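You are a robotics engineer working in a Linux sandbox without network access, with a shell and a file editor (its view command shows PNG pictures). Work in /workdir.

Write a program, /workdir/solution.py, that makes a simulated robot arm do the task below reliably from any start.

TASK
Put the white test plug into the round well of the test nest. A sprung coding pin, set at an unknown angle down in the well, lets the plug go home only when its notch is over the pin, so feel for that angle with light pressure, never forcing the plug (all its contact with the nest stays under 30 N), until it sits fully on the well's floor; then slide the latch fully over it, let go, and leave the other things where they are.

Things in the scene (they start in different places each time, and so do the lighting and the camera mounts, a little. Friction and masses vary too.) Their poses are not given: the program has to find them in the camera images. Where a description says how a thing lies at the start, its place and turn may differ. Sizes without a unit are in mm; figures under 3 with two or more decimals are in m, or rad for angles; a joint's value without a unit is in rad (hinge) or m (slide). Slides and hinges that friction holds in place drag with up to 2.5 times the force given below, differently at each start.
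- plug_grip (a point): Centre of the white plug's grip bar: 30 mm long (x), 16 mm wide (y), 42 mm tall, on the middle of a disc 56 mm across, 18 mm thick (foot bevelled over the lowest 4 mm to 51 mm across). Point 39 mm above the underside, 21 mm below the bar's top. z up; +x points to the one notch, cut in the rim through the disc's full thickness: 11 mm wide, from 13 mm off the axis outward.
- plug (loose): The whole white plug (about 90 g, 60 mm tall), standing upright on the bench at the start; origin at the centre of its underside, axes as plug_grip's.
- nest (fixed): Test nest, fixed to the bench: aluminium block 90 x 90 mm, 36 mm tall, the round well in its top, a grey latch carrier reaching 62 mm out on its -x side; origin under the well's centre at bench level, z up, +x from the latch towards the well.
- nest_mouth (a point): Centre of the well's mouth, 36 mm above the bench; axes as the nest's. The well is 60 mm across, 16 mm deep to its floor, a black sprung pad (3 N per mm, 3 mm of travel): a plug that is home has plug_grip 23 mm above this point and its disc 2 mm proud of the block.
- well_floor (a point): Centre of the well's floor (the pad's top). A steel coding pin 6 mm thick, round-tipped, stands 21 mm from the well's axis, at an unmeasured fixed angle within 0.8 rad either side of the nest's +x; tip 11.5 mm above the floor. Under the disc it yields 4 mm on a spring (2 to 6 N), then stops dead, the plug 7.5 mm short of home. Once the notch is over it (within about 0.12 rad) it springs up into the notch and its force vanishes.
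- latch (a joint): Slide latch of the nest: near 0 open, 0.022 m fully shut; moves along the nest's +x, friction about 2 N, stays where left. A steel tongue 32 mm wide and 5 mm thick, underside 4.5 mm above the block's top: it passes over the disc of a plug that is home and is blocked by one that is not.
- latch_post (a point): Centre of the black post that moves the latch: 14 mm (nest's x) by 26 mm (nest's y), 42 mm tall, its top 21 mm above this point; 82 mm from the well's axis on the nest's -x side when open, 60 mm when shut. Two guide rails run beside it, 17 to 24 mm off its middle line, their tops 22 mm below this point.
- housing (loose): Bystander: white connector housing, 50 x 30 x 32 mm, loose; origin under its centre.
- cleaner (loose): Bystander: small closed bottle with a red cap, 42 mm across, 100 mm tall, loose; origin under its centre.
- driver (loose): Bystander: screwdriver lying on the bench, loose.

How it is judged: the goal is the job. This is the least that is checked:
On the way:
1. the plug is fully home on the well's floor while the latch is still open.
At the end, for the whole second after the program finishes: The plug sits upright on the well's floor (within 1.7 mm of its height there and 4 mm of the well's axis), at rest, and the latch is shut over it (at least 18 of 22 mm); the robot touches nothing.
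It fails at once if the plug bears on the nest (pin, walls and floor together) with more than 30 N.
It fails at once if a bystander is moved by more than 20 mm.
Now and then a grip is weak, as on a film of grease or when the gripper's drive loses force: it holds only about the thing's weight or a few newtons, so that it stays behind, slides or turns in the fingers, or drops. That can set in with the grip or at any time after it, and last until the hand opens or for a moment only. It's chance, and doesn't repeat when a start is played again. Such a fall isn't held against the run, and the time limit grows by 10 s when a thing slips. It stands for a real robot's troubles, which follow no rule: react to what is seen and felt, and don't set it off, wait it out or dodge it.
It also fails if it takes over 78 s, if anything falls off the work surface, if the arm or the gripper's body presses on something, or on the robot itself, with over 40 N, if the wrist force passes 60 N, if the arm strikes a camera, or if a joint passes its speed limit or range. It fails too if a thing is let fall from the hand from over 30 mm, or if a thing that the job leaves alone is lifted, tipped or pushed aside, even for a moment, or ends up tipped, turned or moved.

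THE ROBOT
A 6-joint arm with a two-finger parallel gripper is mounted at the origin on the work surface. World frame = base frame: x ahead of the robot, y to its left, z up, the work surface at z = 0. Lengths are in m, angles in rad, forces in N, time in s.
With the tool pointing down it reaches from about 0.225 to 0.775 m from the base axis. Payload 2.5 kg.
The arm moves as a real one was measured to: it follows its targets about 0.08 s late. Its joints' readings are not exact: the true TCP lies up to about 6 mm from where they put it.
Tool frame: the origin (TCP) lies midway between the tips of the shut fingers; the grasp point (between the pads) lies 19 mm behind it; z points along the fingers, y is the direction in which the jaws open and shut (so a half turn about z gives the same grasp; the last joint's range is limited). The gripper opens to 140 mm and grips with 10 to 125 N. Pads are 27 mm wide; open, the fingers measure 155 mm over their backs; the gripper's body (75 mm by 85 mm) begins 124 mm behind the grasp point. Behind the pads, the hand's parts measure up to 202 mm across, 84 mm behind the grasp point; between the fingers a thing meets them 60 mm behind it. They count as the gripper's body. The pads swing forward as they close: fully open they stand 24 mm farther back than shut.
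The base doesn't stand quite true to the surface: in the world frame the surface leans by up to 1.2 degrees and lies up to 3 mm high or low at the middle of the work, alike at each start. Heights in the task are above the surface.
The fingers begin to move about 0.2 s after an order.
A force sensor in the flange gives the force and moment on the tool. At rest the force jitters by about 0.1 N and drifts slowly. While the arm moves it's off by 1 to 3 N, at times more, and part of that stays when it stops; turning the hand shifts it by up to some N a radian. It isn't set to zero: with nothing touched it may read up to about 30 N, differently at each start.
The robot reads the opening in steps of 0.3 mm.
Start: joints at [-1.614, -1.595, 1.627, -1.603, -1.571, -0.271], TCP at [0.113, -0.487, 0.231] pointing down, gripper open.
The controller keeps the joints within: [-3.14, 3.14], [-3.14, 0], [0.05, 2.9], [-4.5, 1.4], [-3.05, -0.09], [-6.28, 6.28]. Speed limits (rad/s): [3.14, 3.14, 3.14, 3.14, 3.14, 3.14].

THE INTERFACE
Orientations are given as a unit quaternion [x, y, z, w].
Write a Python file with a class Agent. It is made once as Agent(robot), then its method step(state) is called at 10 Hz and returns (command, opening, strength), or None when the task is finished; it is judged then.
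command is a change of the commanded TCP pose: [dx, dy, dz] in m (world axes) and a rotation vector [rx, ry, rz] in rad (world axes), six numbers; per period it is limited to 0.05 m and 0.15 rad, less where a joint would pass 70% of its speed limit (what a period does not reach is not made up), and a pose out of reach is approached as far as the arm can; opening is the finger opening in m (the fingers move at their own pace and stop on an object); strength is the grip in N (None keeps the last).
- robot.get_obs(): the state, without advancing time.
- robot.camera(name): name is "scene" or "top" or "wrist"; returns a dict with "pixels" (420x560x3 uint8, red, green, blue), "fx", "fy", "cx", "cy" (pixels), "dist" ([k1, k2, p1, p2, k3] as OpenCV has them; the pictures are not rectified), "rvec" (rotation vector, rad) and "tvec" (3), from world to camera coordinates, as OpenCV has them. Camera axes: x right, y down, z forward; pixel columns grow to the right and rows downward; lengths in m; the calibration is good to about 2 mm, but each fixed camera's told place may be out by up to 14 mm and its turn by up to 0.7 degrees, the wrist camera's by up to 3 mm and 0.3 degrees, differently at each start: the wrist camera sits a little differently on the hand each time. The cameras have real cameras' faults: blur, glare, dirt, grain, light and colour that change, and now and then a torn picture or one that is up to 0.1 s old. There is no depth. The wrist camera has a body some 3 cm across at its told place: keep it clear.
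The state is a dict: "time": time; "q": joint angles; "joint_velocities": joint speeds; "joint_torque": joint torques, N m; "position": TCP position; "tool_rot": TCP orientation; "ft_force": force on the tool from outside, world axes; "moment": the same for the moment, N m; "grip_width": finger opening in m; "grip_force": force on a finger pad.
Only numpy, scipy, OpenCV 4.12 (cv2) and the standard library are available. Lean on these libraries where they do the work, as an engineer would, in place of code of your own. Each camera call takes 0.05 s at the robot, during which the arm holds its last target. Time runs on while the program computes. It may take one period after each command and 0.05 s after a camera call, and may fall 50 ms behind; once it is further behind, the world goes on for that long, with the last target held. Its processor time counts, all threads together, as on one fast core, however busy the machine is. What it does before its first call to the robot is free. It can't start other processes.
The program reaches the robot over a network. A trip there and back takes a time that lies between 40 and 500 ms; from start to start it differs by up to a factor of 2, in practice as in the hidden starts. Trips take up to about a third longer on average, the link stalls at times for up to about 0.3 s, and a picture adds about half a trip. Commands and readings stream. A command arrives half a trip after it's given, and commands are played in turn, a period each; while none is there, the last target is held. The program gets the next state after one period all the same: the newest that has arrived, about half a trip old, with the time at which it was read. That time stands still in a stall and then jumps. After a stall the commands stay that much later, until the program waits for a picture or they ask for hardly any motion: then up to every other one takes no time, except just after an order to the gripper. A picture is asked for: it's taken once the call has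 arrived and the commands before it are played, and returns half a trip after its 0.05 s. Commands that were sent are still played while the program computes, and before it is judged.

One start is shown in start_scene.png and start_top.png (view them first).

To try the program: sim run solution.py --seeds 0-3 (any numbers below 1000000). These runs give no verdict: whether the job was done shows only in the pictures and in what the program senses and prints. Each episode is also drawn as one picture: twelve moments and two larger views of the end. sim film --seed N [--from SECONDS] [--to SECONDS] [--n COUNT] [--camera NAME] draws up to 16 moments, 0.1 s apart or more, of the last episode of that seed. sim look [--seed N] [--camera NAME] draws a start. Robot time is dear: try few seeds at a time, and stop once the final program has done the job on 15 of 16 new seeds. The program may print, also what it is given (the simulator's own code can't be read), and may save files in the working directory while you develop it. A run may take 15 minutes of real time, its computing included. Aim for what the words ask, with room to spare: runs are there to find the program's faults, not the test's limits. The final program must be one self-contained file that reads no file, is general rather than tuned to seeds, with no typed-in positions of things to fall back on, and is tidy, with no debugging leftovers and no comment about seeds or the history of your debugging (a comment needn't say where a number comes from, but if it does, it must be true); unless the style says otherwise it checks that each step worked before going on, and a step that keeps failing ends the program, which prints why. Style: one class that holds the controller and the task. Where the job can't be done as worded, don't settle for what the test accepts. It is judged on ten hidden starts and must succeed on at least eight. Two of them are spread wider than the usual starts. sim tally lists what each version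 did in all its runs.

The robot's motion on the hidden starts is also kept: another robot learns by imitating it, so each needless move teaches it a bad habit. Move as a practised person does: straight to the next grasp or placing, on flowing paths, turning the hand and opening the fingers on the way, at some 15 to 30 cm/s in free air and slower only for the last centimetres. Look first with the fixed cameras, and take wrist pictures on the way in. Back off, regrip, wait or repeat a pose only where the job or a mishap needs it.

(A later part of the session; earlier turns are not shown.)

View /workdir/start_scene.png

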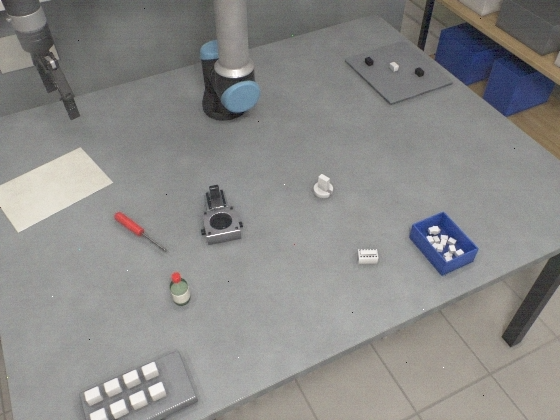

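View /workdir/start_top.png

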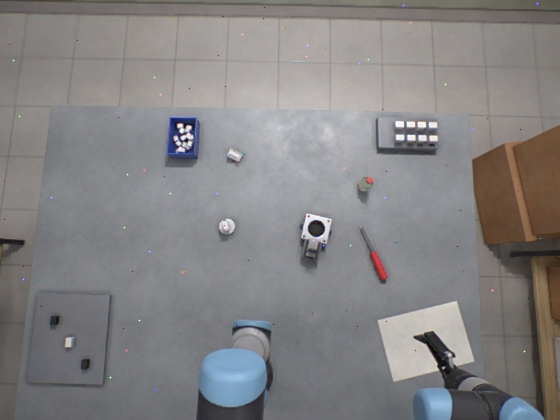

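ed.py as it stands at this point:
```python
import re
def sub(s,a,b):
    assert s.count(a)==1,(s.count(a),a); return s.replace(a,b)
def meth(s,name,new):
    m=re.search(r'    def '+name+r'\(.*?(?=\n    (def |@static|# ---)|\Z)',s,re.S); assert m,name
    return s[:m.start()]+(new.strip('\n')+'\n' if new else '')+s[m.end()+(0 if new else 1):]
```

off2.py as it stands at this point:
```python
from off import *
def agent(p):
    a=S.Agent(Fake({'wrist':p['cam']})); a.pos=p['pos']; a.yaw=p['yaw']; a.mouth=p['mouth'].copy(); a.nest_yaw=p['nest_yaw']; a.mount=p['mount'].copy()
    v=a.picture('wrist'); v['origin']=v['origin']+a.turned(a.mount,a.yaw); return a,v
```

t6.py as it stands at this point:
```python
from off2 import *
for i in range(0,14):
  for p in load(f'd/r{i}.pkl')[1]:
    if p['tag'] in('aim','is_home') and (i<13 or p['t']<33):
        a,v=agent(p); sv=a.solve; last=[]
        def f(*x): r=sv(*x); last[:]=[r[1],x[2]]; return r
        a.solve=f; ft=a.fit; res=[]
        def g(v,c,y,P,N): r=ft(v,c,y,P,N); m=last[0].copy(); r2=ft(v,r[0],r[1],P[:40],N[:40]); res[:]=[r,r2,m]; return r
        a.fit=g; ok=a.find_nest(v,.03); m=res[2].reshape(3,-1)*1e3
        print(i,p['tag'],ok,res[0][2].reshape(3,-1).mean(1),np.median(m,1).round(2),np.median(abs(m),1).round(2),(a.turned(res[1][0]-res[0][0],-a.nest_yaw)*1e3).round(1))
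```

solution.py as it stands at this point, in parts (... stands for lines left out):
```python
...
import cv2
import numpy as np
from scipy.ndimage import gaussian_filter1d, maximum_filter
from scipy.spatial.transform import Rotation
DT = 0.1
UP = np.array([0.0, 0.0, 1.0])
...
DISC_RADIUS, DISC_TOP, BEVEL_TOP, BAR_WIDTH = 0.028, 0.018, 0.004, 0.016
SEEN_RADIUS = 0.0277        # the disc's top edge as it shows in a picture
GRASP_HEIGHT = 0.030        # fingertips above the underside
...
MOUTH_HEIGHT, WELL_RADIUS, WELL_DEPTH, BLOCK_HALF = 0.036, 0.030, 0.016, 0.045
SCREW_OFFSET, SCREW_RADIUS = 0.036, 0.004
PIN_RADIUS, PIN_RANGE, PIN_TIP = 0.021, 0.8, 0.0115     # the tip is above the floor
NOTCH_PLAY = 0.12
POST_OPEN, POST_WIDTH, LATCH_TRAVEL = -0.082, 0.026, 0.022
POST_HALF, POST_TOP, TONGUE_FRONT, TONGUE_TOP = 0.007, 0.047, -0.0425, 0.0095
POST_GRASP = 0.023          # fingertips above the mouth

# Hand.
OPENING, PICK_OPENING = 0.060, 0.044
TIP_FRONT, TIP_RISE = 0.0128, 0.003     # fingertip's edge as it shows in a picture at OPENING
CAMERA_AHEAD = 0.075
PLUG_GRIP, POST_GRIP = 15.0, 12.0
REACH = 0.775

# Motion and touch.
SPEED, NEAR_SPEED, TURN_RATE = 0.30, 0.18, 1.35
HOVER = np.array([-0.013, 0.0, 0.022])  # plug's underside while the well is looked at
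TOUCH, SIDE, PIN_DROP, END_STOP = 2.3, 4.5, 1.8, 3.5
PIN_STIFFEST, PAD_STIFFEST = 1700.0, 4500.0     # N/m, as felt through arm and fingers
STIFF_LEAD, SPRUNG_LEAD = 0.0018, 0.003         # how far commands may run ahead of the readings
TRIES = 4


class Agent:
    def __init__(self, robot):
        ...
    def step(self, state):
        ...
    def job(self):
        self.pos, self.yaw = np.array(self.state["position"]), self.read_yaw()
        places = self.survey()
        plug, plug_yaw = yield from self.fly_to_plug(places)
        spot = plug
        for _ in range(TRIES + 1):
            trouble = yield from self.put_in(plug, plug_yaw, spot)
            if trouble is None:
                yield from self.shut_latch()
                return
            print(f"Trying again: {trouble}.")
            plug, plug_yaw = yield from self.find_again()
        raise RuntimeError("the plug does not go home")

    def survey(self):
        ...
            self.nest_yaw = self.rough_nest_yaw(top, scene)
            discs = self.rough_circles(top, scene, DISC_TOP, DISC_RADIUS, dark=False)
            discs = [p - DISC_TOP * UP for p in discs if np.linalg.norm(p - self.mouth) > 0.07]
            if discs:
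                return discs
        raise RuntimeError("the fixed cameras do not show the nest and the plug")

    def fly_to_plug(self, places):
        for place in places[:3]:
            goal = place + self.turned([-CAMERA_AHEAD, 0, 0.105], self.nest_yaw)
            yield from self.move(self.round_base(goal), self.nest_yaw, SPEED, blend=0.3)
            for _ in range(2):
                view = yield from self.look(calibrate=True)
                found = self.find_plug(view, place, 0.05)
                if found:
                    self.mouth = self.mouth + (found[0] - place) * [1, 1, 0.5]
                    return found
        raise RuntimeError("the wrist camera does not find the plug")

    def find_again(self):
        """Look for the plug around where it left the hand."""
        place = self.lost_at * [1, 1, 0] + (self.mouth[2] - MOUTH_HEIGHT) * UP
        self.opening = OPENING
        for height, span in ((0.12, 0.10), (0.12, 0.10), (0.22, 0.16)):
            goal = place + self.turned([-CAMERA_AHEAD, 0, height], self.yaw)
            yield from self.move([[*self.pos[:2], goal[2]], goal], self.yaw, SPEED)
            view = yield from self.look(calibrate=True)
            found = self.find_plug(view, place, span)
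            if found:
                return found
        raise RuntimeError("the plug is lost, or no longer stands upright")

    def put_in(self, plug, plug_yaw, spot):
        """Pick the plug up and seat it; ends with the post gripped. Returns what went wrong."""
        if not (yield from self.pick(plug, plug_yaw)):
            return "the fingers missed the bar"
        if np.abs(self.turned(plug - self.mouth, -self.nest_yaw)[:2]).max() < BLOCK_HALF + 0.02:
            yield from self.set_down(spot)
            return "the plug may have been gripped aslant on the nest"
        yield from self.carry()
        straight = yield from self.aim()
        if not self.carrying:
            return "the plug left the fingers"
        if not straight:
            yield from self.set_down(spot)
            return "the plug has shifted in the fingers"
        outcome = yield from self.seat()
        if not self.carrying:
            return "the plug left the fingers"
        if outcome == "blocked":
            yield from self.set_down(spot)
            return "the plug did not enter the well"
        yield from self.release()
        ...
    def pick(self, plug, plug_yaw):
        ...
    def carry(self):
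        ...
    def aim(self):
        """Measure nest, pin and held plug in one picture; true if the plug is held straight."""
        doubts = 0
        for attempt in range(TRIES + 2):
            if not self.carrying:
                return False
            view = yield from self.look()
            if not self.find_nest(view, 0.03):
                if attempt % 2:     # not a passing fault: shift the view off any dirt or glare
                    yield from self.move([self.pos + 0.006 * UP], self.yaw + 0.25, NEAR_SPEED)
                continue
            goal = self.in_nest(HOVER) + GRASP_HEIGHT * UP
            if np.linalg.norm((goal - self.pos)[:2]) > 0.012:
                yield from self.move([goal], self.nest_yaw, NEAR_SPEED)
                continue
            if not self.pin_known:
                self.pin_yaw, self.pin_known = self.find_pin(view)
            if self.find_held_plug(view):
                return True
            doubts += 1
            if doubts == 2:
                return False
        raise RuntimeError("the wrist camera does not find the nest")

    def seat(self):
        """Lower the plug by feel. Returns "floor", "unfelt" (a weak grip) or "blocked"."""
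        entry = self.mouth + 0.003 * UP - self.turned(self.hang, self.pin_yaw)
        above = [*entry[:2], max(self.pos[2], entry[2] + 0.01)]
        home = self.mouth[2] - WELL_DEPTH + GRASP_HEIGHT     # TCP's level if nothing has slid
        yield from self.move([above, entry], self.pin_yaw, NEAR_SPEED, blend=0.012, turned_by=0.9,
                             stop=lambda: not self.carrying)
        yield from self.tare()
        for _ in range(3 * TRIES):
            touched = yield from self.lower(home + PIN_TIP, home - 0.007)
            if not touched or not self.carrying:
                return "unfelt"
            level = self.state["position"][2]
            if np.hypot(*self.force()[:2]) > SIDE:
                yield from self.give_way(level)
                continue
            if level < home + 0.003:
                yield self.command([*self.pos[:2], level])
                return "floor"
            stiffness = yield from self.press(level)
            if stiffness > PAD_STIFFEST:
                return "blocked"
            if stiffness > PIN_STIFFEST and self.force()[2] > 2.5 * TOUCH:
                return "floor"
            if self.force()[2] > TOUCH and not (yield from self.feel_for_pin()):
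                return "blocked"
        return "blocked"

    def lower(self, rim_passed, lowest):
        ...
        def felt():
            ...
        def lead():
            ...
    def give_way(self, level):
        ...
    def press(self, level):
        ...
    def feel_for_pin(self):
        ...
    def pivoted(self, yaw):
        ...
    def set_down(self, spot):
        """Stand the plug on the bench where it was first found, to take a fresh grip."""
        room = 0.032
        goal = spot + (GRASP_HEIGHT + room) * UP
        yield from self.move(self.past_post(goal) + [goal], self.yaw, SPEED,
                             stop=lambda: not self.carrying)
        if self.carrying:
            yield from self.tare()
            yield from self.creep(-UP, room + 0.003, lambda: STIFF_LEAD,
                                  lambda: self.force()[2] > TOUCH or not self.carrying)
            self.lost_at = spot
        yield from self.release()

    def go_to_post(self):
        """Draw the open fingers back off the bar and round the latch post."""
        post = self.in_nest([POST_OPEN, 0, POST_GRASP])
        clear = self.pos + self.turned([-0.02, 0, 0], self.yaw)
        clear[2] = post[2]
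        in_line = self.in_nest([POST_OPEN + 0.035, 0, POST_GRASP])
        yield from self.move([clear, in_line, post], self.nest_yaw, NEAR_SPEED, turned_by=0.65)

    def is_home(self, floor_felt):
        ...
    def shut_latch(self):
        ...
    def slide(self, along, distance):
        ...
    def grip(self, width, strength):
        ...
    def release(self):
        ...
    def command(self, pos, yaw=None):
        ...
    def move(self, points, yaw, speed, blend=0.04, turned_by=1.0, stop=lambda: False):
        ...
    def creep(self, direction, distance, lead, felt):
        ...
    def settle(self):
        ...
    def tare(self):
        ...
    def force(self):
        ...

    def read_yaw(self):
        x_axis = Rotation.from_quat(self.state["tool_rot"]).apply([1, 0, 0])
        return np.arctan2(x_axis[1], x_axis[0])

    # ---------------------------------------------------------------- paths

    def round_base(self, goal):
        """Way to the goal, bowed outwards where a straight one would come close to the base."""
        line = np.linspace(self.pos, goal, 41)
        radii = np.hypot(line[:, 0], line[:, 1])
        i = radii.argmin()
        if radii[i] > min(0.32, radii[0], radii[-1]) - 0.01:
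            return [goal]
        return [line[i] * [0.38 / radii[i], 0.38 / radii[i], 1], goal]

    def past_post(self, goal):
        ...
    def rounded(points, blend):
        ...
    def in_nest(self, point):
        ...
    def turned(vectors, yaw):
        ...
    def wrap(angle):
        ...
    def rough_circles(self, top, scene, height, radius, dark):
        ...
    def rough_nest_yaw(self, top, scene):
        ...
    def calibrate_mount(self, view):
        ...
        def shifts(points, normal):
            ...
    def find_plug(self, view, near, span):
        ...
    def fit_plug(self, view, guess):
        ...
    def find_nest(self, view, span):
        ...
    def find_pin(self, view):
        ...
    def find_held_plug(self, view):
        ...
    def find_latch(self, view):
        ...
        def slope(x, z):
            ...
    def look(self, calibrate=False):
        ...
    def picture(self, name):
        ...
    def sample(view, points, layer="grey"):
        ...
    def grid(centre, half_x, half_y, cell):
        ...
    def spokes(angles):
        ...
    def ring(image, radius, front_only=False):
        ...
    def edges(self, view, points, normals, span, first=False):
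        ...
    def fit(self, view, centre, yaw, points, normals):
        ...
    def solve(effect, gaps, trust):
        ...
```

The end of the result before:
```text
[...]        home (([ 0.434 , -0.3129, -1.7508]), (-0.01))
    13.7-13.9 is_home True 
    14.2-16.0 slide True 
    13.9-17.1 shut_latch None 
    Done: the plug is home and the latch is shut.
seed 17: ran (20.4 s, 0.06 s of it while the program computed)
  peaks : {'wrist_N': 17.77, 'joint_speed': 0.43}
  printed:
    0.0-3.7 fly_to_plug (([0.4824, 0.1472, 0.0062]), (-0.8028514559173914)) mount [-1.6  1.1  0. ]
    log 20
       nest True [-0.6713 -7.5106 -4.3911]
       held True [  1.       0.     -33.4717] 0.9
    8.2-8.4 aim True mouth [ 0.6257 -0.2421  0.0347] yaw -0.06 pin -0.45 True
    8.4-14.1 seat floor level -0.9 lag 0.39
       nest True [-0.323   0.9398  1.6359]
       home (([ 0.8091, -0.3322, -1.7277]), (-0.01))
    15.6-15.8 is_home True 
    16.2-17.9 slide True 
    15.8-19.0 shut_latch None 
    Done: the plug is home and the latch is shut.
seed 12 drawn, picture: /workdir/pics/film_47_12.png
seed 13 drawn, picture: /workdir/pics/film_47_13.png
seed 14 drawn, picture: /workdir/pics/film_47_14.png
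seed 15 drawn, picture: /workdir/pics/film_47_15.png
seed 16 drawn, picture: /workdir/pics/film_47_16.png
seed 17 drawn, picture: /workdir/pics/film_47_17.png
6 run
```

```bash
cd /workdir; python3 - <<'E'
from ed import *
s=open('solution.py').read()
s=sub(s,'''            if self.force()[2] > TOUCH and not (yield from self.feel_for_pin()):
                return "blocked"
''','''            if stiffness < PIN_SOFTEST:     # nothing there: the sensor has drifted
                self.zero[2] = self.state["ft_force"][2]
            elif not (yield from self.feel_for_pin()):
                return "blocked"
''')
s=sub(s,"PIN_STIFFEST, PAD_STIFFEST = 1700.0, 4500.0     # N/m, as felt through arm and fingers","PIN_SOFTEST, PIN_STIFFEST, PAD_STIFFEST = 450.0, 1800.0, 4500.0  # N/m, felt through the hand")
s=sub(s,'''        yield from self.move(self.past_post(goal) + [goal], self.yaw, SPEED,
''','''        way = self.past_post(goal)
        clear = (self.pos + 1.5 * way[0]) / 2.5     # straight out of the well first
        yield from self.move([clear, *way, goal], self.yaw, SPEED,
''')
open('solution.py','w').write(s)
E
cat > t7.py <<'E'
from off2 import *
import glob
rng=np.random.default_rng(0)
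def deg(im,k):
    f=im.astype(np.float32)
    if k=='over': f=f*215/np.median(f)
    if k=='dark': f=f*30/np.median(f)+rng.normal(0,4,f.shape)
    if k=='noise': f=f+rng.normal(0,14,f.shape)
    if k=='blur': f=cv2.GaussianBlur(f,(0,0),1.5)+rng.normal(0,3,f.shape)
    if k=='haze': f=f*.35+150+rng.normal(0,4,f.shape)
    return np.clip(f,0,255).astype(np.uint8)
bad={}
n=0
for i in range(4,len(glob.glob('d/r*.pkl'))):
  if i in(12,13,14): continue
  n+=1
  P=load(f'd/r{i}.pkl')[1]; ref={}
  for k in ('none','over','dark','noise','blur','haze'):
    D=lambda p:dict(p,cam=dict(p['cam'],pixels=deg(p['cam']['pixels'],k)))
    r={}
    a=S.Agent(Fake({'top':D(P[0])['cam'],'scene':D(P[1])['cam']}))
    try: pl=a.survey(); r['coarse']=np.r_[pl[0][:2]/4,a.mouth[:2]/4,a.nest_yaw/60]
    except RuntimeError: r['coarse']=None
    if k=='none': pl0=pl[0]
    a,v=agent(D(P[2])); a.calibrate_mount(v); r['mount']=a.mount; f=a.find_plug(v,pl0,.05); r['plug']=f and np.r_[f[0]*[1,1,.4],f[1]/60]
    p=[p for p in P if p['tag']=='aim'][0]; a,v=agent(D(p)); ok=a.find_nest(v,.03); r['nest']=a.mouth*[1,1,.6] if ok else None
    y,kn=a.find_pin(v); r['pin']=np.array([y/60]); r['known']=np.array([kn*1.]); r['held']=a.hang*[1,1,.3] if a.find_held_plug(v) else None
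    p=[p for p in P if p['tag']=='is_home'][0]; a,v=agent(D(p)); a.find_nest(v,.01); f=a.fit_plug(v,a.mouth-.016*S.UP); r['home']=f and np.array([(f[0][2]-a.mouth[2]+.016)*.5])
    if k=='none': ref=r; print(i,r['home']*2e3,end='; ')
    for q in r:
        if r[q] is None: bad.setdefault((k,q),[]).append(f'{i}:None')
        elif np.abs(r[q]-ref[q]).max()>.0015: bad.setdefault((k,q),[]).append(f'{i}:{np.abs(r[q]-ref[q]).max()*1e3:.1f}')
print(n)
for k in sorted(bad): print(k,*bad[k])
E
python3 t7.py
cat > t8.py <<'E'
from off2 import *
def run(a,g):
    P=[np.r_[a.pos,a.yaw]]
    for c in g: P.append(np.r_[a.pos,a.yaw])
    return np.array(P)
def dense(P): return np.concatenate([np.linspace(p,q,8) for p,q in zip(P,P[1:])])
def box(p,lo,hi): return np.linalg.norm(np.maximum(np.maximum(lo-p,p-hi),0),axis=-1)
rng=np.random.default_rng(1); worst=[];rad=[];hi=0;rate=0
for k in range(600):
    a=S.Agent(None); a.state={'position':np.zeros(3)}; a.mouth=np.array([rng.uniform(.42,.74),rng.uniform(-.32,.08),.036]); a.nest_yaw=rng.uniform(-.6,.6)
    pl=np.array([rng.uniform(.3,.7),rng.uniform(0,.42),0])
    q=a.turned(pl-a.mouth,-a.nest_yaw)[:2]
    if box(q,np.array([-.107,-.05]),np.array([.045,.05]))<.05: continue
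    a.pos=np.array([.113,-.487,.231]);a.yaw=-1.34; P=run(a,a.move(a.round_base(pl+a.turned([-.075,0,.105],a.nest_yaw)),a.nest_yaw,.3,blend=.3)); rad.append(np.hypot(P[:,0],P[:,1]).min())
    a.pos=pl+.03*S.UP; a.yaw=rng.uniform(-1.5,1.5); a.carrying=True; P=run(a,a.carry()); rate=max(rate,np.abs(np.diff(P[:,3])).max()); P=dense(P); hi+=P[:,2].max()>.1
    Q=a.turned(P[:,:3]-a.mouth,-a.nest_yaw)-[0,0,.03]
    dp=np.maximum(box(Q[:,:2],np.array([-.089,-.013]),np.array([-.075,.013]))-.028,Q[:,2]-.05).min()
    db=np.maximum(box(Q[:,:2],np.array([-.107,-.045]),np.array([.045,.045]))-.028,Q[:,2]-.01).min()
    worst.append((dp,db))
print('post,block clearance',np.min(worst,0),'min radius',min(rad),'high',hi,len(worst),'rate',rate)
for th in (-.9,-.4,0,.9):
    a.mouth=np.array([.5,0,.036]);a.nest_yaw=0;a.pos=np.array([.5,0,.048]);a.yaw=th; P=run(a,a.go_to_post()); n=len(P); P=dense(P); m=[9,9,9]
    F=np.array([[x,sg*y,0] for x in np.linspace(-.0135,.0135,7) for y in (.03,.0375) for sg in(1,-1)])
    for p in P:
        W=p[:3]+a.turned(F,p[3])-a.mouth
        m[0]=min(m[0],box(a.turned(W,-th)[:,:2],np.array([-.015,-.008]),np.array([.015,.008])).min()); m[1]=min(m[1],box(W[:,:2],np.array([-.089,-.013]),np.array([-.073,.013])).min()); m[2]=min(m[2],box(W,np.array([-.107,-.024,-1]),np.array([-.04,.024,.0095])).min())
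    print(th,n,np.array(m)*1e3)
L,_=load('d/r17.pkl'); p=np.array([l[1] for l in L]); print((np.linalg.norm(np.diff(p,axis=0),axis=1)*1e3).round().astype(int).tolist())
E
python3 t8.py
```

```text
4 [-1.9269]; 5 [-2.0247]; 6 [-2.5066]; 7 [-1.9736]; 8 [4.8475]; 9 [-1.0993]; 10 [-2.1478]; 11 [-1.5662]; 15 [-1.4507]; 16 [-2.0472]; 17 [-1.8538]; 18 [-0.512]; 19 [-1.7508]; 20 [-1.7277]; 14
('blur', 'held') 10:None
('blur', 'home') 8:1.7
('dark', 'coarse') 10:None
('dark', 'held') 11:None
('over', 'coarse') 9:153.0 17:99.8
post,block clearance [0.0141 0.0081] min radius 0.2325672364055514 high 0 572 rate 0.13446736768623246
-0.9 20 [14.8566 15.9012  3.3524]
-0.4 11 [18.7491 16.4047  9.9061]
0 10 [22.     17.     13.4476]
0.9 20 [14.8566 15.9012  3.3524]
[4, 11, 19, 25, 29, 29, 29, 29, 29, 29, 29, 29, 29, 29, 29, 29, 29, 29, 29, 29, 29, 29, 29, 29, 29, 29, 29, 29, 29, 25, 19, 11, 4, 1, 0, 0, 0, 2, 4, 7, 9, 10, 10, 10, 10, 10, 10, 9, 7, 4, 2, 0, 0, 0, 0, 0, 0, 1, 4, 11, 19, 24, 28, 28, 28, 28, 28, 28, 28, 28, 25, 19, 11, 4, 1, 0, 0, 0, 2, 3, 4, 4, 4, 4, 4, 3, 2, 0, 0, 0, 1, 1, 1, 1, 1, 1, 1, 1, 1, 1, 1, 1, 1, 1, 1, 1, 1, 1, 1, 1, 1, 1, 1, 1, 1, 1, 1, 1, 1, 1, 2, 0, 0, 0, 0, 0, 0, 2, 5, 7, 9, 9, 9, 9, 9, 9, 9, 7, 5, 2, 0, 0, 0, 0, 0, 1, 3, 3, 3, 3, 3, 1, 0, 0, 1, 1, 1, 0, 0, 0, 0, 1, 5, 10, 13, 10, 5, 1, 0]
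```

```bash
cd /workdir; python3 - <<'E'
from ed import *
s=open('solution.py').read()
s=meth(s,'fly_to_plug','''
    def fly_to_plug(self, places):
        for place in places[:3]:
            goal = self.viewpoint(place, self.nest_yaw)
            yield from self.move(self.round_base(goal), self.nest_yaw, SPEED, blend=0.3)
            found = yield from self.locate_plug(place, (0.05, 0.16), [0.0])
            if found:
                # The fixed cameras' error at the plug is much the same at the nest.
                error = found[0] - place
                if np.linalg.norm(error) < 0.05:
                    self.mouth = self.mouth + error * [1, 1, 0.5]
                return found
        raise RuntimeError("the wrist camera does not find the plug")
''')
s=meth(s,'find_again','''
    def find_again(self):
        """Look for the plug around where it left the hand, on the bench or on the nest."""
        place = self.lost_at * [1, 1, 0] + (self.mouth[2] - MOUTH_HEIGHT) * UP
        levels = [0.0, MOUTH_HEIGHT - WELL_DEPTH, MOUTH_HEIGHT]
        self.opening = OPENING
        for higher, span in ((0.015, 0.1), (0.12, 0.2)):
            goal = self.viewpoint(place, self.yaw) + higher * UP
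            yield from self.move([[*self.pos[:2], goal[2]], goal], self.yaw, SPEED)
            found = yield from self.locate_plug(place, (span, span), levels)
            if found:
                return found
        raise RuntimeError("the plug is lost, or no longer stands upright")

    def locate_plug(self, place, spans, levels):
        """Pose of the plug near a place, from a wrist picture taken about straight above it."""
        for span in spans:
            view = yield from self.look(calibrate=True)
            guesses = self.discs_near(view, place, span, levels)
            if guesses and np.hypot(*(guesses[0] - view["origin"])[:2]) > 0.05:
                yield from self.move([self.viewpoint(guesses[0], self.yaw)], self.yaw, SPEED)
                view = yield from self.look()
                guesses = self.discs_near(view, np.r_[guesses[0][:2], place[2]], 0.04, levels)
            for guess in guesses[:4]:
                found = self.fit_plug(view, guess)
                if found:
                    return found
        return None
''')
s=meth(s,'find_plug','''
    def discs_near(self, view, place, span, levels):
        """Where the plug may stand within span of a place, at any of the levels; best first."""
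        cell, guesses = 0.0015, []
        for level in levels:
            grid = self.grid(place + (DISC_TOP + level) * UP, span + 0.03, span + 0.03, cell)
            score = self.ring(self.sample(view, grid), DISC_RADIUS / cell)
            peaks = (score == maximum_filter(score, 21)) & (score > 0.25)
            guesses += zip(score[peaks], grid[peaks] - DISC_TOP * UP)
        return [guess for _, guess in sorted(guesses, key=lambda g: -g[0])]
''')
s=sub(s,"    def round_base(",'''    def viewpoint(self, place, yaw):
        """Where the TCP is when the wrist camera looks down on a place."""
        return place + self.turned(VIEW_FROM, yaw)

    def round_base(''')
s=sub(s,"CAMERA_AHEAD = 0.075\n","VIEW_FROM = np.array([-0.075, 0.0, 0.105])  # TCP from a place that is under the wrist camera\n")
s=sub(s,"(goal - self.pos)[:2]) > 0.012","(goal - self.pos)[:2]) > 0.014")
s=sub(s,"self.turned([-0.02, 0, 0], self.yaw)","self.turned([-0.012, 0, 0], self.yaw)")
open('solution.py','w').write(s)
E
python3 t8.py | head -5; python3 -c "
from off2 import *
import glob
for i in range(len(glob.glob('d/r*.pkl'))):
  P=load(f'd/r{i}.pkl')[1]; pl=S.Agent(Fake({'top':P[0]['cam'],'scene':P[1]['cam']})).survey()[0]
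  a,v=agent(P[2]); t=time.process_time(); g=a.discs_near(v,pl,.16,[0]); t=time.process_time()-t
  print(i,len(g),(g[0]-pl).round(3)[:2],round(np.hypot(*(g[0]-v['origin'])[:2]),3),[bool(a.fit_plug(v,x)) for x in g[:5]],round(t,3))
"; cat solution.py | head -420
```

```text
post,block clearance [0.0141 0.0081] min radius 0.2325672364055514 high 0 572 rate 0.13446736768623246
-0.9 20 [10.6064 16.3886  3.3524]
-0.4 11 [16.5863 16.687  11.4958]
0 10 [22.   17.   14.16]
0.9 20 [10.6064 16.3886  3.3524]
0 5 [-0.008  0.   ] 0.02 [True, False, False, False, False] 0.011
1 4 [0.005 0.009] 0.004 [True, False, False, False] 0.011
2 7 [ 0.019 -0.014] 0.032 [True, False, False, False, False] 0.012
3 9 [-0.007 -0.002] 0.021 [True, False, False, False, False] 0.011
4 7 [0.007 0.005] 0.007 [True, False, False, False, False] 0.011
5 5 [0.01  0.006] 0.007 [True, False, False, False, False] 0.011
6 3 [0.003 0.008] 0.007 [True, False, False] 0.011
7 5 [0.013 0.003] 0.009 [True, False, False, False, False] 0.011
8 7 [0.005 0.011] 0.003 [True, False, False, False, False] 0.011
9 8 [0.006 0.003] 0.009 [True, False, False, False, False] 0.011
10 5 [-0.009 -0.003] 0.022 [True, False, False, False, False] 0.011
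11 11 [0.018 0.005] 0.01 [True, False, False, False, False] 0.011
12 7 [0.005 0.011] 0.003 [True, False, False, False, False] 0.011
13 5 [-0.009 -0.003] 0.022 [True, False, False, False, False] 0.011
14 5 [-0.009 -0.003] 0.022 [True, False, False, False, False] 0.011
15 6 [ 0.009 -0.011] 0.025 [True, False, False, False, False] 0.011
16 14 [ 0.007 -0.003] 0.014 [True, False, False, False, False] 0.011
17 7 [-0.013 -0.012] 0.032 [True, False, False, False, False] 0.01
18 13 [ 0.006 -0.002] 0.013 [True, False, False, False, False] 0.012
19 10 [0.013 0.015] 0.006 [True, False, False, False, False] 0.01
20 8 [ 0.023 -0.011] 0.027 [True, False, False, False, False] 0.011
"""Put the test plug into the nest's well, notch over the coding pin, and shut the latch.

The fixed cameras give rough places. Wrist pictures, taken on the way in, give the fine ones and
a first guess of the pin's angle. Touch decides: the plug is lowered with light pressure, and is
turned for as long as the pin is felt under it. Lengths in m, angles in rad, forces in N.
"""
import cv2
import numpy as np
from scipy.ndimage import gaussian_filter1d, maximum_filter
from scipy.spatial.transform import Rotation

DT = 0.1
UP = np.array([0.0, 0.0, 1.0])

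# Plug, from the centre of its underside.
DISC_RADIUS, DISC_TOP, BEVEL_TOP, BAR_WIDTH = 0.028, 0.018, 0.004, 0.016
SEEN_RADIUS = 0.0277        # the disc's top edge as it shows in a picture
GRASP_HEIGHT = 0.030        # fingertips above the underside

# Nest, from the centre of the well's mouth.
MOUTH_HEIGHT, WELL_RADIUS, WELL_DEPTH, BLOCK_HALF = 0.036, 0.030, 0.016, 0.045
SCREW_OFFSET, SCREW_RADIUS = 0.036, 0.004
PIN_RADIUS, PIN_RANGE, PIN_TIP = 0.021, 0.8, 0.0115     # the tip is above the floor
NOTCH_PLAY = 0.12
POST_OPEN, POST_WIDTH, LATCH_TRAVEL = -0.082, 0.026, 0.022
POST_HALF, POST_TOP, TONGUE_FRONT, TONGUE_TOP = 0.007, 0.047, -0.0425, 0.0095
POST_GRASP = 0.023          # fingertips above the mouth

# Hand.
OPENING, PICK_OPENING = 0.060, 0.044
TIP_FRONT, TIP_RISE = 0.0128, 0.003     # fingertip's edge as it shows in a picture at OPENING
VIEW_FROM = np.array([-0.075, 0.0, 0.105])  # TCP from a place that is under the wrist camera
PLUG_GRIP, POST_GRIP = 15.0, 12.0
REACH = 0.775

# Motion and touch.
SPEED, NEAR_SPEED, TURN_RATE = 0.30, 0.18, 1.35
HOVER = np.array([-0.013, 0.0, 0.022])  # plug's underside while the well is looked at
TOUCH, SIDE, PIN_DROP, END_STOP = 2.3, 4.5, 1.8, 3.5
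PIN_SOFTEST, PIN_STIFFEST, PAD_STIFFEST = 450.0, 1800.0, 4500.0  # N/m, felt through the hand
STIFF_LEAD, SPRUNG_LEAD = 0.0018, 0.003         # how far commands may run ahead of the readings
TRIES = 4


class Agent:
    def __init__(self, robot):
        self.robot = robot
        self.script = self.job()
        self.state = None
        self.pos, self.yaw = None, None     # commanded pose; the tool always points down
        self.opening, self.strength = OPENING, PLUG_GRIP
        self.lag = 0.4                      # time from a command to the reading that shows it
        self.zero = np.zeros(3)             # force reading with nothing touched
        self.mount = np.zeros(3)            # wrist camera's error, in the hand's level axes
        self.hang = np.zeros(3)             # plug's underside from the TCP, in the same axes
        self.mouth, self.nest_yaw = None, None
        self.pin_yaw, self.pin_known = None, False
        self.lost_at = None                 # where the hand was when the plug left it
        self.carrying = False

    def step(self, state):
        self.state = state
        if self.carrying and state["grip_width"] < BAR_WIDTH / 2:
            self.carrying, self.lost_at = False, np.array(state["position"])
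        try:
            return next(self.script), self.opening, self.strength
        except StopIteration:
            print("Done: the plug is home and the latch is shut.")
        except RuntimeError as why:
            print(f"Stopped: {why}.")
        return None

    # ---------------------------------------------------------------- the job

    def job(self):
        self.pos, self.yaw = np.array(self.state["position"]), self.read_yaw()
        places = self.survey()
        plug, plug_yaw = yield from self.fly_to_plug(places)
        spot = plug
        for _ in range(TRIES + 1):
            trouble = yield from self.put_in(plug, plug_yaw, spot)
            if trouble is None:
                yield from self.shut_latch()
                return
            print(f"Trying again: {trouble}.")
            plug, plug_yaw = yield from self.find_again()
        raise RuntimeError("the plug does not go home")

    def survey(self):
        """Place the nest roughly and return the likeliest places of the plug."""
        for _ in range(TRIES):
            top, scene = self.picture("top"), self.picture("scene")
            wells = self.rough_circles(top, scene, MOUTH_HEIGHT, WELL_RADIUS, dark=True)
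            if not wells:
                continue
            self.mouth = wells[0]
            self.nest_yaw = self.rough_nest_yaw(top, scene)
            discs = self.rough_circles(top, scene, DISC_TOP, DISC_RADIUS, dark=False)
            discs = [p - DISC_TOP * UP for p in discs if np.linalg.norm(p - self.mouth) > 0.07]
            if discs:
                return discs
        raise RuntimeError("the fixed cameras do not show the nest and the plug")

    def fly_to_plug(self, places):
        for place in places[:3]:
            goal = self.viewpoint(place, self.nest_yaw)
            yield from self.move(self.round_base(goal), self.nest_yaw, SPEED, blend=0.3)
            found = yield from self.locate_plug(place, (0.05, 0.16), [0.0])
            if found:
                # The fixed cameras' error at the plug is much the same at the nest.
                error = found[0] - place
                if np.linalg.norm(error) < 0.05:
                    self.mouth = self.mouth + error * [1, 1, 0.5]
                return found
        raise RuntimeError("the wrist camera does not find the plug")

    def find_again(self):
        """Look for the plug around where it left the hand, on the bench or on the nest."""
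        place = self.lost_at * [1, 1, 0] + (self.mouth[2] - MOUTH_HEIGHT) * UP
        levels = [0.0, MOUTH_HEIGHT - WELL_DEPTH, MOUTH_HEIGHT]
        self.opening = OPENING
        for higher, span in ((0.015, 0.1), (0.12, 0.2)):
            goal = self.viewpoint(place, self.yaw) + higher * UP
            yield from self.move([[*self.pos[:2], goal[2]], goal], self.yaw, SPEED)
            found = yield from self.locate_plug(place, (span, span), levels)
            if found:
                return found
        raise RuntimeError("the plug is lost, or no longer stands upright")

    def locate_plug(self, place, spans, levels):
        """Pose of the plug near a place, from a wrist picture taken about straight above it."""
        for span in spans:
            view = yield from self.look(calibrate=True)
            guesses = self.discs_near(view, place, span, levels)
            if guesses and np.hypot(*(guesses[0] - view["origin"])[:2]) > 0.05:
                yield from self.move([self.viewpoint(guesses[0], self.yaw)], self.yaw, SPEED)
                view = yield from self.look()
                guesses = self.discs_near(view, np.r_[guesses[0][:2], place[2]], 0.04, levels)
            for guess in guesses[:4]:
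                found = self.fit_plug(view, guess)
                if found:
                    return found
        return None

    def put_in(self, plug, plug_yaw, spot):
        """Pick the plug up and seat it; ends with the post gripped. Returns what went wrong."""
        if not (yield from self.pick(plug, plug_yaw)):
            return "the fingers missed the bar"
        if np.abs(self.turned(plug - self.mouth, -self.nest_yaw)[:2]).max() < BLOCK_HALF + 0.02:
            yield from self.set_down(spot)
            return "the plug may have been gripped aslant on the nest"
        yield from self.carry()
        straight = yield from self.aim()
        if not self.carrying:
            return "the plug left the fingers"
        if not straight:
            yield from self.set_down(spot)
            return "the plug has shifted in the fingers"
        outcome = yield from self.seat()
        if not self.carrying:
            return "the plug left the fingers"
        if outcome == "blocked":
            yield from self.set_down(spot)
            return "the plug did not enter the well"
        yield from self.release()
        yield from self.go_to_post()
        self.opening, self.strength = 0.0, POST_GRIP
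        if (yield from self.is_home(outcome == "floor")):
            return None
        yield from self.release()
        self.lost_at = self.mouth
        return "the plug is not home"

    def pick(self, plug, plug_yaw):
        grasp = plug + GRASP_HEIGHT * UP
        above = [*grasp[:2], max(self.pos[2] - 0.015, grasp[2] + 0.05)]
        self.opening = PICK_OPENING
        yield from self.move([above, grasp], plug_yaw, NEAR_SPEED, blend=0.06, turned_by=0.6)
        self.lost_at = grasp
        self.carrying = yield from self.grip(BAR_WIDTH, PLUG_GRIP)
        return self.carrying

    def carry(self):
        """Bring the plug to just short of the well, coming in from the side, clear of the post."""
        goal = self.in_nest(HOVER) + GRASP_HEIGHT * UP
        yield from self.move(self.past_post(goal), self.nest_yaw, SPEED,
                             stop=lambda: not self.carrying)

    def aim(self):
        """Measure nest, pin and held plug in one picture; true if the plug is held straight."""
        doubts = 0
        for attempt in range(TRIES + 2):
            if not self.carrying:
                return False
            view = yield from self.look()
            if not self.find_nest(view, 0.03):
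                if attempt % 2:     # not a passing fault: shift the view off any dirt or glare
                    yield from self.move([self.pos + 0.006 * UP], self.yaw + 0.25, NEAR_SPEED)
                continue
            goal = self.in_nest(HOVER) + GRASP_HEIGHT * UP
            if np.linalg.norm((goal - self.pos)[:2]) > 0.014:
                yield from self.move([goal], self.nest_yaw, NEAR_SPEED)
                continue
            if not self.pin_known:
                self.pin_yaw, self.pin_known = self.find_pin(view)
            if self.find_held_plug(view):
                return True
            doubts += 1
            if doubts == 2:
                return False
        raise RuntimeError("the wrist camera does not find the nest")

    def seat(self):
        """Lower the plug by feel. Returns "floor", "unfelt" (a weak grip) or "blocked"."""
        entry = self.mouth + 0.003 * UP - self.turned(self.hang, self.pin_yaw)
        above = [*entry[:2], max(self.pos[2], entry[2] + 0.01)]
        home = self.mouth[2] - WELL_DEPTH + GRASP_HEIGHT     # TCP's level if nothing has slid
        yield from self.move([above, entry], self.pin_yaw, NEAR_SPEED, blend=0.012, turned_by=0.9,
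                             stop=lambda: not self.carrying)
        yield from self.tare()
        for _ in range(3 * TRIES):
            touched = yield from self.lower(home + PIN_TIP, home - 0.007)
            if not touched or not self.carrying:
                return "unfelt"
            level = self.state["position"][2]
            if np.hypot(*self.force()[:2]) > SIDE:
                yield from self.give_way(level)
                continue
            if level < home + 0.003:
                yield self.command([*self.pos[:2], level])
                return "floor"
            stiffness = yield from self.press(level)
            if stiffness > PAD_STIFFEST:
                return "blocked"
            if stiffness > PIN_STIFFEST and self.force()[2] > 2.5 * TOUCH:
                return "floor"
            if stiffness < PIN_SOFTEST:     # nothing there: the sensor has drifted
                self.zero[2] = self.state["ft_force"][2]
            elif not (yield from self.feel_for_pin()):
                return "blocked"
        return "blocked"

    def lower(self, rim_passed, lowest):
        """Go down until something is felt: warily past the rim, less so over the springs."""
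        def felt():
            force = self.force()
            return force[2] > TOUCH or np.hypot(*force[:2]) > SIDE or not self.carrying

        def lead():
            return STIFF_LEAD if self.pos[2] > rim_passed else SPRUNG_LEAD

        return (yield from self.creep(-UP, self.pos[2] - lowest, lead, felt))

    def give_way(self, level):
        """Move off the wall that the plug rubs on."""
        push = self.force() * [1, 1, 0]
        yield self.command([*self.pos[:2], level] + 0.001 * push / np.linalg.norm(push))
        yield from self.settle()

    def press(self, level):
        """Lean lightly on what was touched. Its stiffness tells pin, pad and metal apart."""
        depth = 0.0015
        yield self.command([*self.pos[:2], level])
        yield from self.settle()
        before = self.force()[2]
        yield self.command([*self.pos[:2], level - depth])
        yield from self.settle()
        return (self.force()[2] - before) / depth

    def feel_for_pin(self):
        """Turn the plug, resting lightly on the pin, until the pin's force vanishes."""
        nearer = 1.0 if self.wrap(self.yaw - self.nest_yaw) > 0 else -1.0
        recent, previous = [self.force()] * 10, self.yaw
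        for way in (nearer, -nearer):
            end = self.nest_yaw + way * (PIN_RANGE + NOTCH_PLAY / 2)
            while self.carrying and way * self.wrap(end - self.read_yaw()) > 0.02:
                recent = recent[1:] + [self.force()]
                change = recent[-2:] - np.median(recent[:-3], axis=0)
                sprung = change[:, 2].max() < -PIN_DROP
                caught = np.hypot(*change[-1, :2]) > 2 * SIDE   # the notch's wall is on the pin
                if sprung or caught:
                    self.pin_yaw = previous + way * NOTCH_PLAY * (1 if sprung else -1)
                    self.pin_known = sprung
                    yield from self.move([self.pivoted(self.pin_yaw)], self.pin_yaw, NEAR_SPEED)
                    reading = self.zero[2]
                    yield from self.tare()
                    if not sprung:
                        self.zero[2] = reading
                    return True
                previous = self.read_yaw()
                room = min(1.3 * NOTCH_PLAY - way * self.wrap(self.yaw - previous),
                           way * self.wrap(end - self.yaw))
                yaw = self.yaw + way * np.clip(room, 0, 1.2 * NOTCH_PLAY / self.lag * DT)
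                yield self.command(self.pivoted(yaw), yaw)
        return False

    def pivoted(self, yaw):
        """Where the TCP goes when the held plug is turned about its own axis."""
        return self.pos + self.turned(self.hang, self.yaw) - self.turned(self.hang, yaw)

    def set_down(self, spot):
        """Stand the plug on the bench where it was first found, to take a fresh grip."""
        room = 0.032
        goal = spot + (GRASP_HEIGHT + room) * UP
        way = self.past_post(goal)
        clear = (self.pos + 1.5 * way[0]) / 2.5     # straight out of the well first
        yield from self.move([clear, *way, goal], self.yaw, SPEED,
                             stop=lambda: not self.carrying)
        if self.carrying:
            yield from self.tare()
            yield from self.creep(-UP, room + 0.003, lambda: STIFF_LEAD,
                                  lambda: self.force()[2] > TOUCH or not self.carrying)
            self.lost_at = spot
        yield from self.release()

    def go_to_post(self):
        """Draw the open fingers back off the bar and round the latch post."""
        post = self.in_nest([POST_OPEN, 0, POST_GRASP])
        clear = self.pos + self.turned([-0.012, 0, 0], self.yaw)
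        clear[2] = post[2]
        in_line = self.in_nest([POST_OPEN + 0.035, 0, POST_GRASP])
        yield from self.move([clear, in_line, post], self.nest_yaw, NEAR_SPEED, turned_by=0.65)

    def is_home(self, floor_felt):
        """From the post the camera looks straight down on the plug in the well."""
        for _ in range(3):
            view = yield from self.look()
            self.find_nest(view, 0.01)
            found = self.fit_plug(view, self.mouth - WELL_DEPTH * UP)
            if found:
                offset = found[0] - (self.mouth - WELL_DEPTH * UP)
                over_pin = self.pin_known and abs(self.wrap(found[1] - self.pin_yaw)) < NOTCH_PLAY
                down = np.hypot(*offset[:2]) < 0.004 and offset[2] < 0.002
                if down and (floor_felt or over_pin):
                    return True
        return False

    def shut_latch(self):
        """Slide the post until its end stop is felt, then let go."""
        along = self.turned([1, 0, 0], self.nest_yaw)
        shut = 0.0
        for _ in range(TRIES):
            start = self.pos.copy()
            stopped = (yield from self.grip(POST_WIDTH, POST_GRIP)) and (
                yield from self.slide(along, LATCH_TRAVEL - shut))
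            shut += (self.state["position"] - start) @ along
            yield from self.release()
            yield from self.move([self.pos + 0.045 * UP], self.yaw, NEAR_SPEED)
            if stopped and shut > LATCH_TRAVEL - 0.0045:
                return
            view = yield from self.look()
            self.find_nest(view, 0.01)
            shut = self.find_latch(view)
            if shut > LATCH_TRAVEL - 0.001:
                return
            if stopped and shut < LATCH_TRAVEL - 0.006:
                raise RuntimeError("something blocks the latch")
            print("Trying again: the latch has not reached its end stop.")
            post = self.in_nest([POST_OPEN + shut, 0, POST_GRASP])
            yield from self.move([[*post[:2], self.pos[2]], post], self.nest_yaw, NEAR_SPEED)
        raise RuntimeError("the latch does not shut")

    def slide(self, along, distance):
        """Push the gripped post along; true once the force rises above the slide's drag."""
        self.zero = np.array(self.state["ft_force"])
        drags = [2.0]
        free = max(distance - 0.003, 0.0)
        for command in self.move([self.pos + free * along], self.yaw, 0.04):
            yield command
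            drags.append(max(-self.force() @ along, 2.0))
        limit = max(np.median(drags[-3:]), 4.0) + END_STOP
        return (yield from self.creep(along, 0.008, lambda: STIFF_LEAD,
                                      lambda: -self.force() @ along > limit))

    # ---------------------------------------------------------------- hand and arm

    def grip(self, width, strength):
        """Close the fingers; true if they stop on something of that width."""
        self.opening, self.strength = 0.0, strength
        last = None
        for _ in range(30):
            now = (self.state["time"], self.state["grip_width"])
            if now[1] < width / 2:
                return False
            still = last is not None and now[0] > last[0] and abs(now[1] - last[1]) < 0.0005
            if abs(now[1] - width) < 0.003 and (still or self.state["grip_force"] > strength / 2):
                return True
            last = now
            yield self.command(self.pos)
        return False

    def release(self):
        self.opening, self.carrying = OPENING, False
        for _ in range(30):
            yield self.command(self.pos)
            if self.state["grip_width"] > 0.6 * OPENING:
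                return
        raise RuntimeError("the fingers do not open")

    def command(self, pos, yaw=None):
        """The six numbers that take the commanded pose to the given one."""
        pos, yaw = np.array(pos, float), self.yaw if yaw is None else yaw
        change = np.r_[pos - self.pos, 0.0, 0.0, yaw - self.yaw]
        self.pos, self.yaw = pos, yaw
        return change

    def move(self, points, yaw, speed, blend=0.04, turned_by=1.0, stop=lambda: False):
        """Follow the points with rounded corners, easing in and out, turning on the way."""
        path = self.rounded([self.pos, *points], blend)
        along = np.r_[0, np.cumsum(np.linalg.norm(np.diff(path, axis=0), axis=1))]
        first_yaw, turn = self.yaw, self.wrap(yaw - self.yaw)
        cruise = max(along[-1] / speed, 1.25 * abs(turn) / TURN_RATE / turned_by, 0.1)
        ramp = np.clip(cruise / 2, 0.35, 0.6)
        count = int(np.ceil((max(cruise, ramp) + ramp) / DT))
        t = (np.arange(count) + 0.5) * DT
        pace = np.sin(np.pi / 2 * np.minimum(np.minimum(t, t[::-1]) / ramp, 1)) ** 2
        lags, brake = [], None
        done = 0.0
        for share in pace / pace.sum():
            if brake is None and stop():
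```

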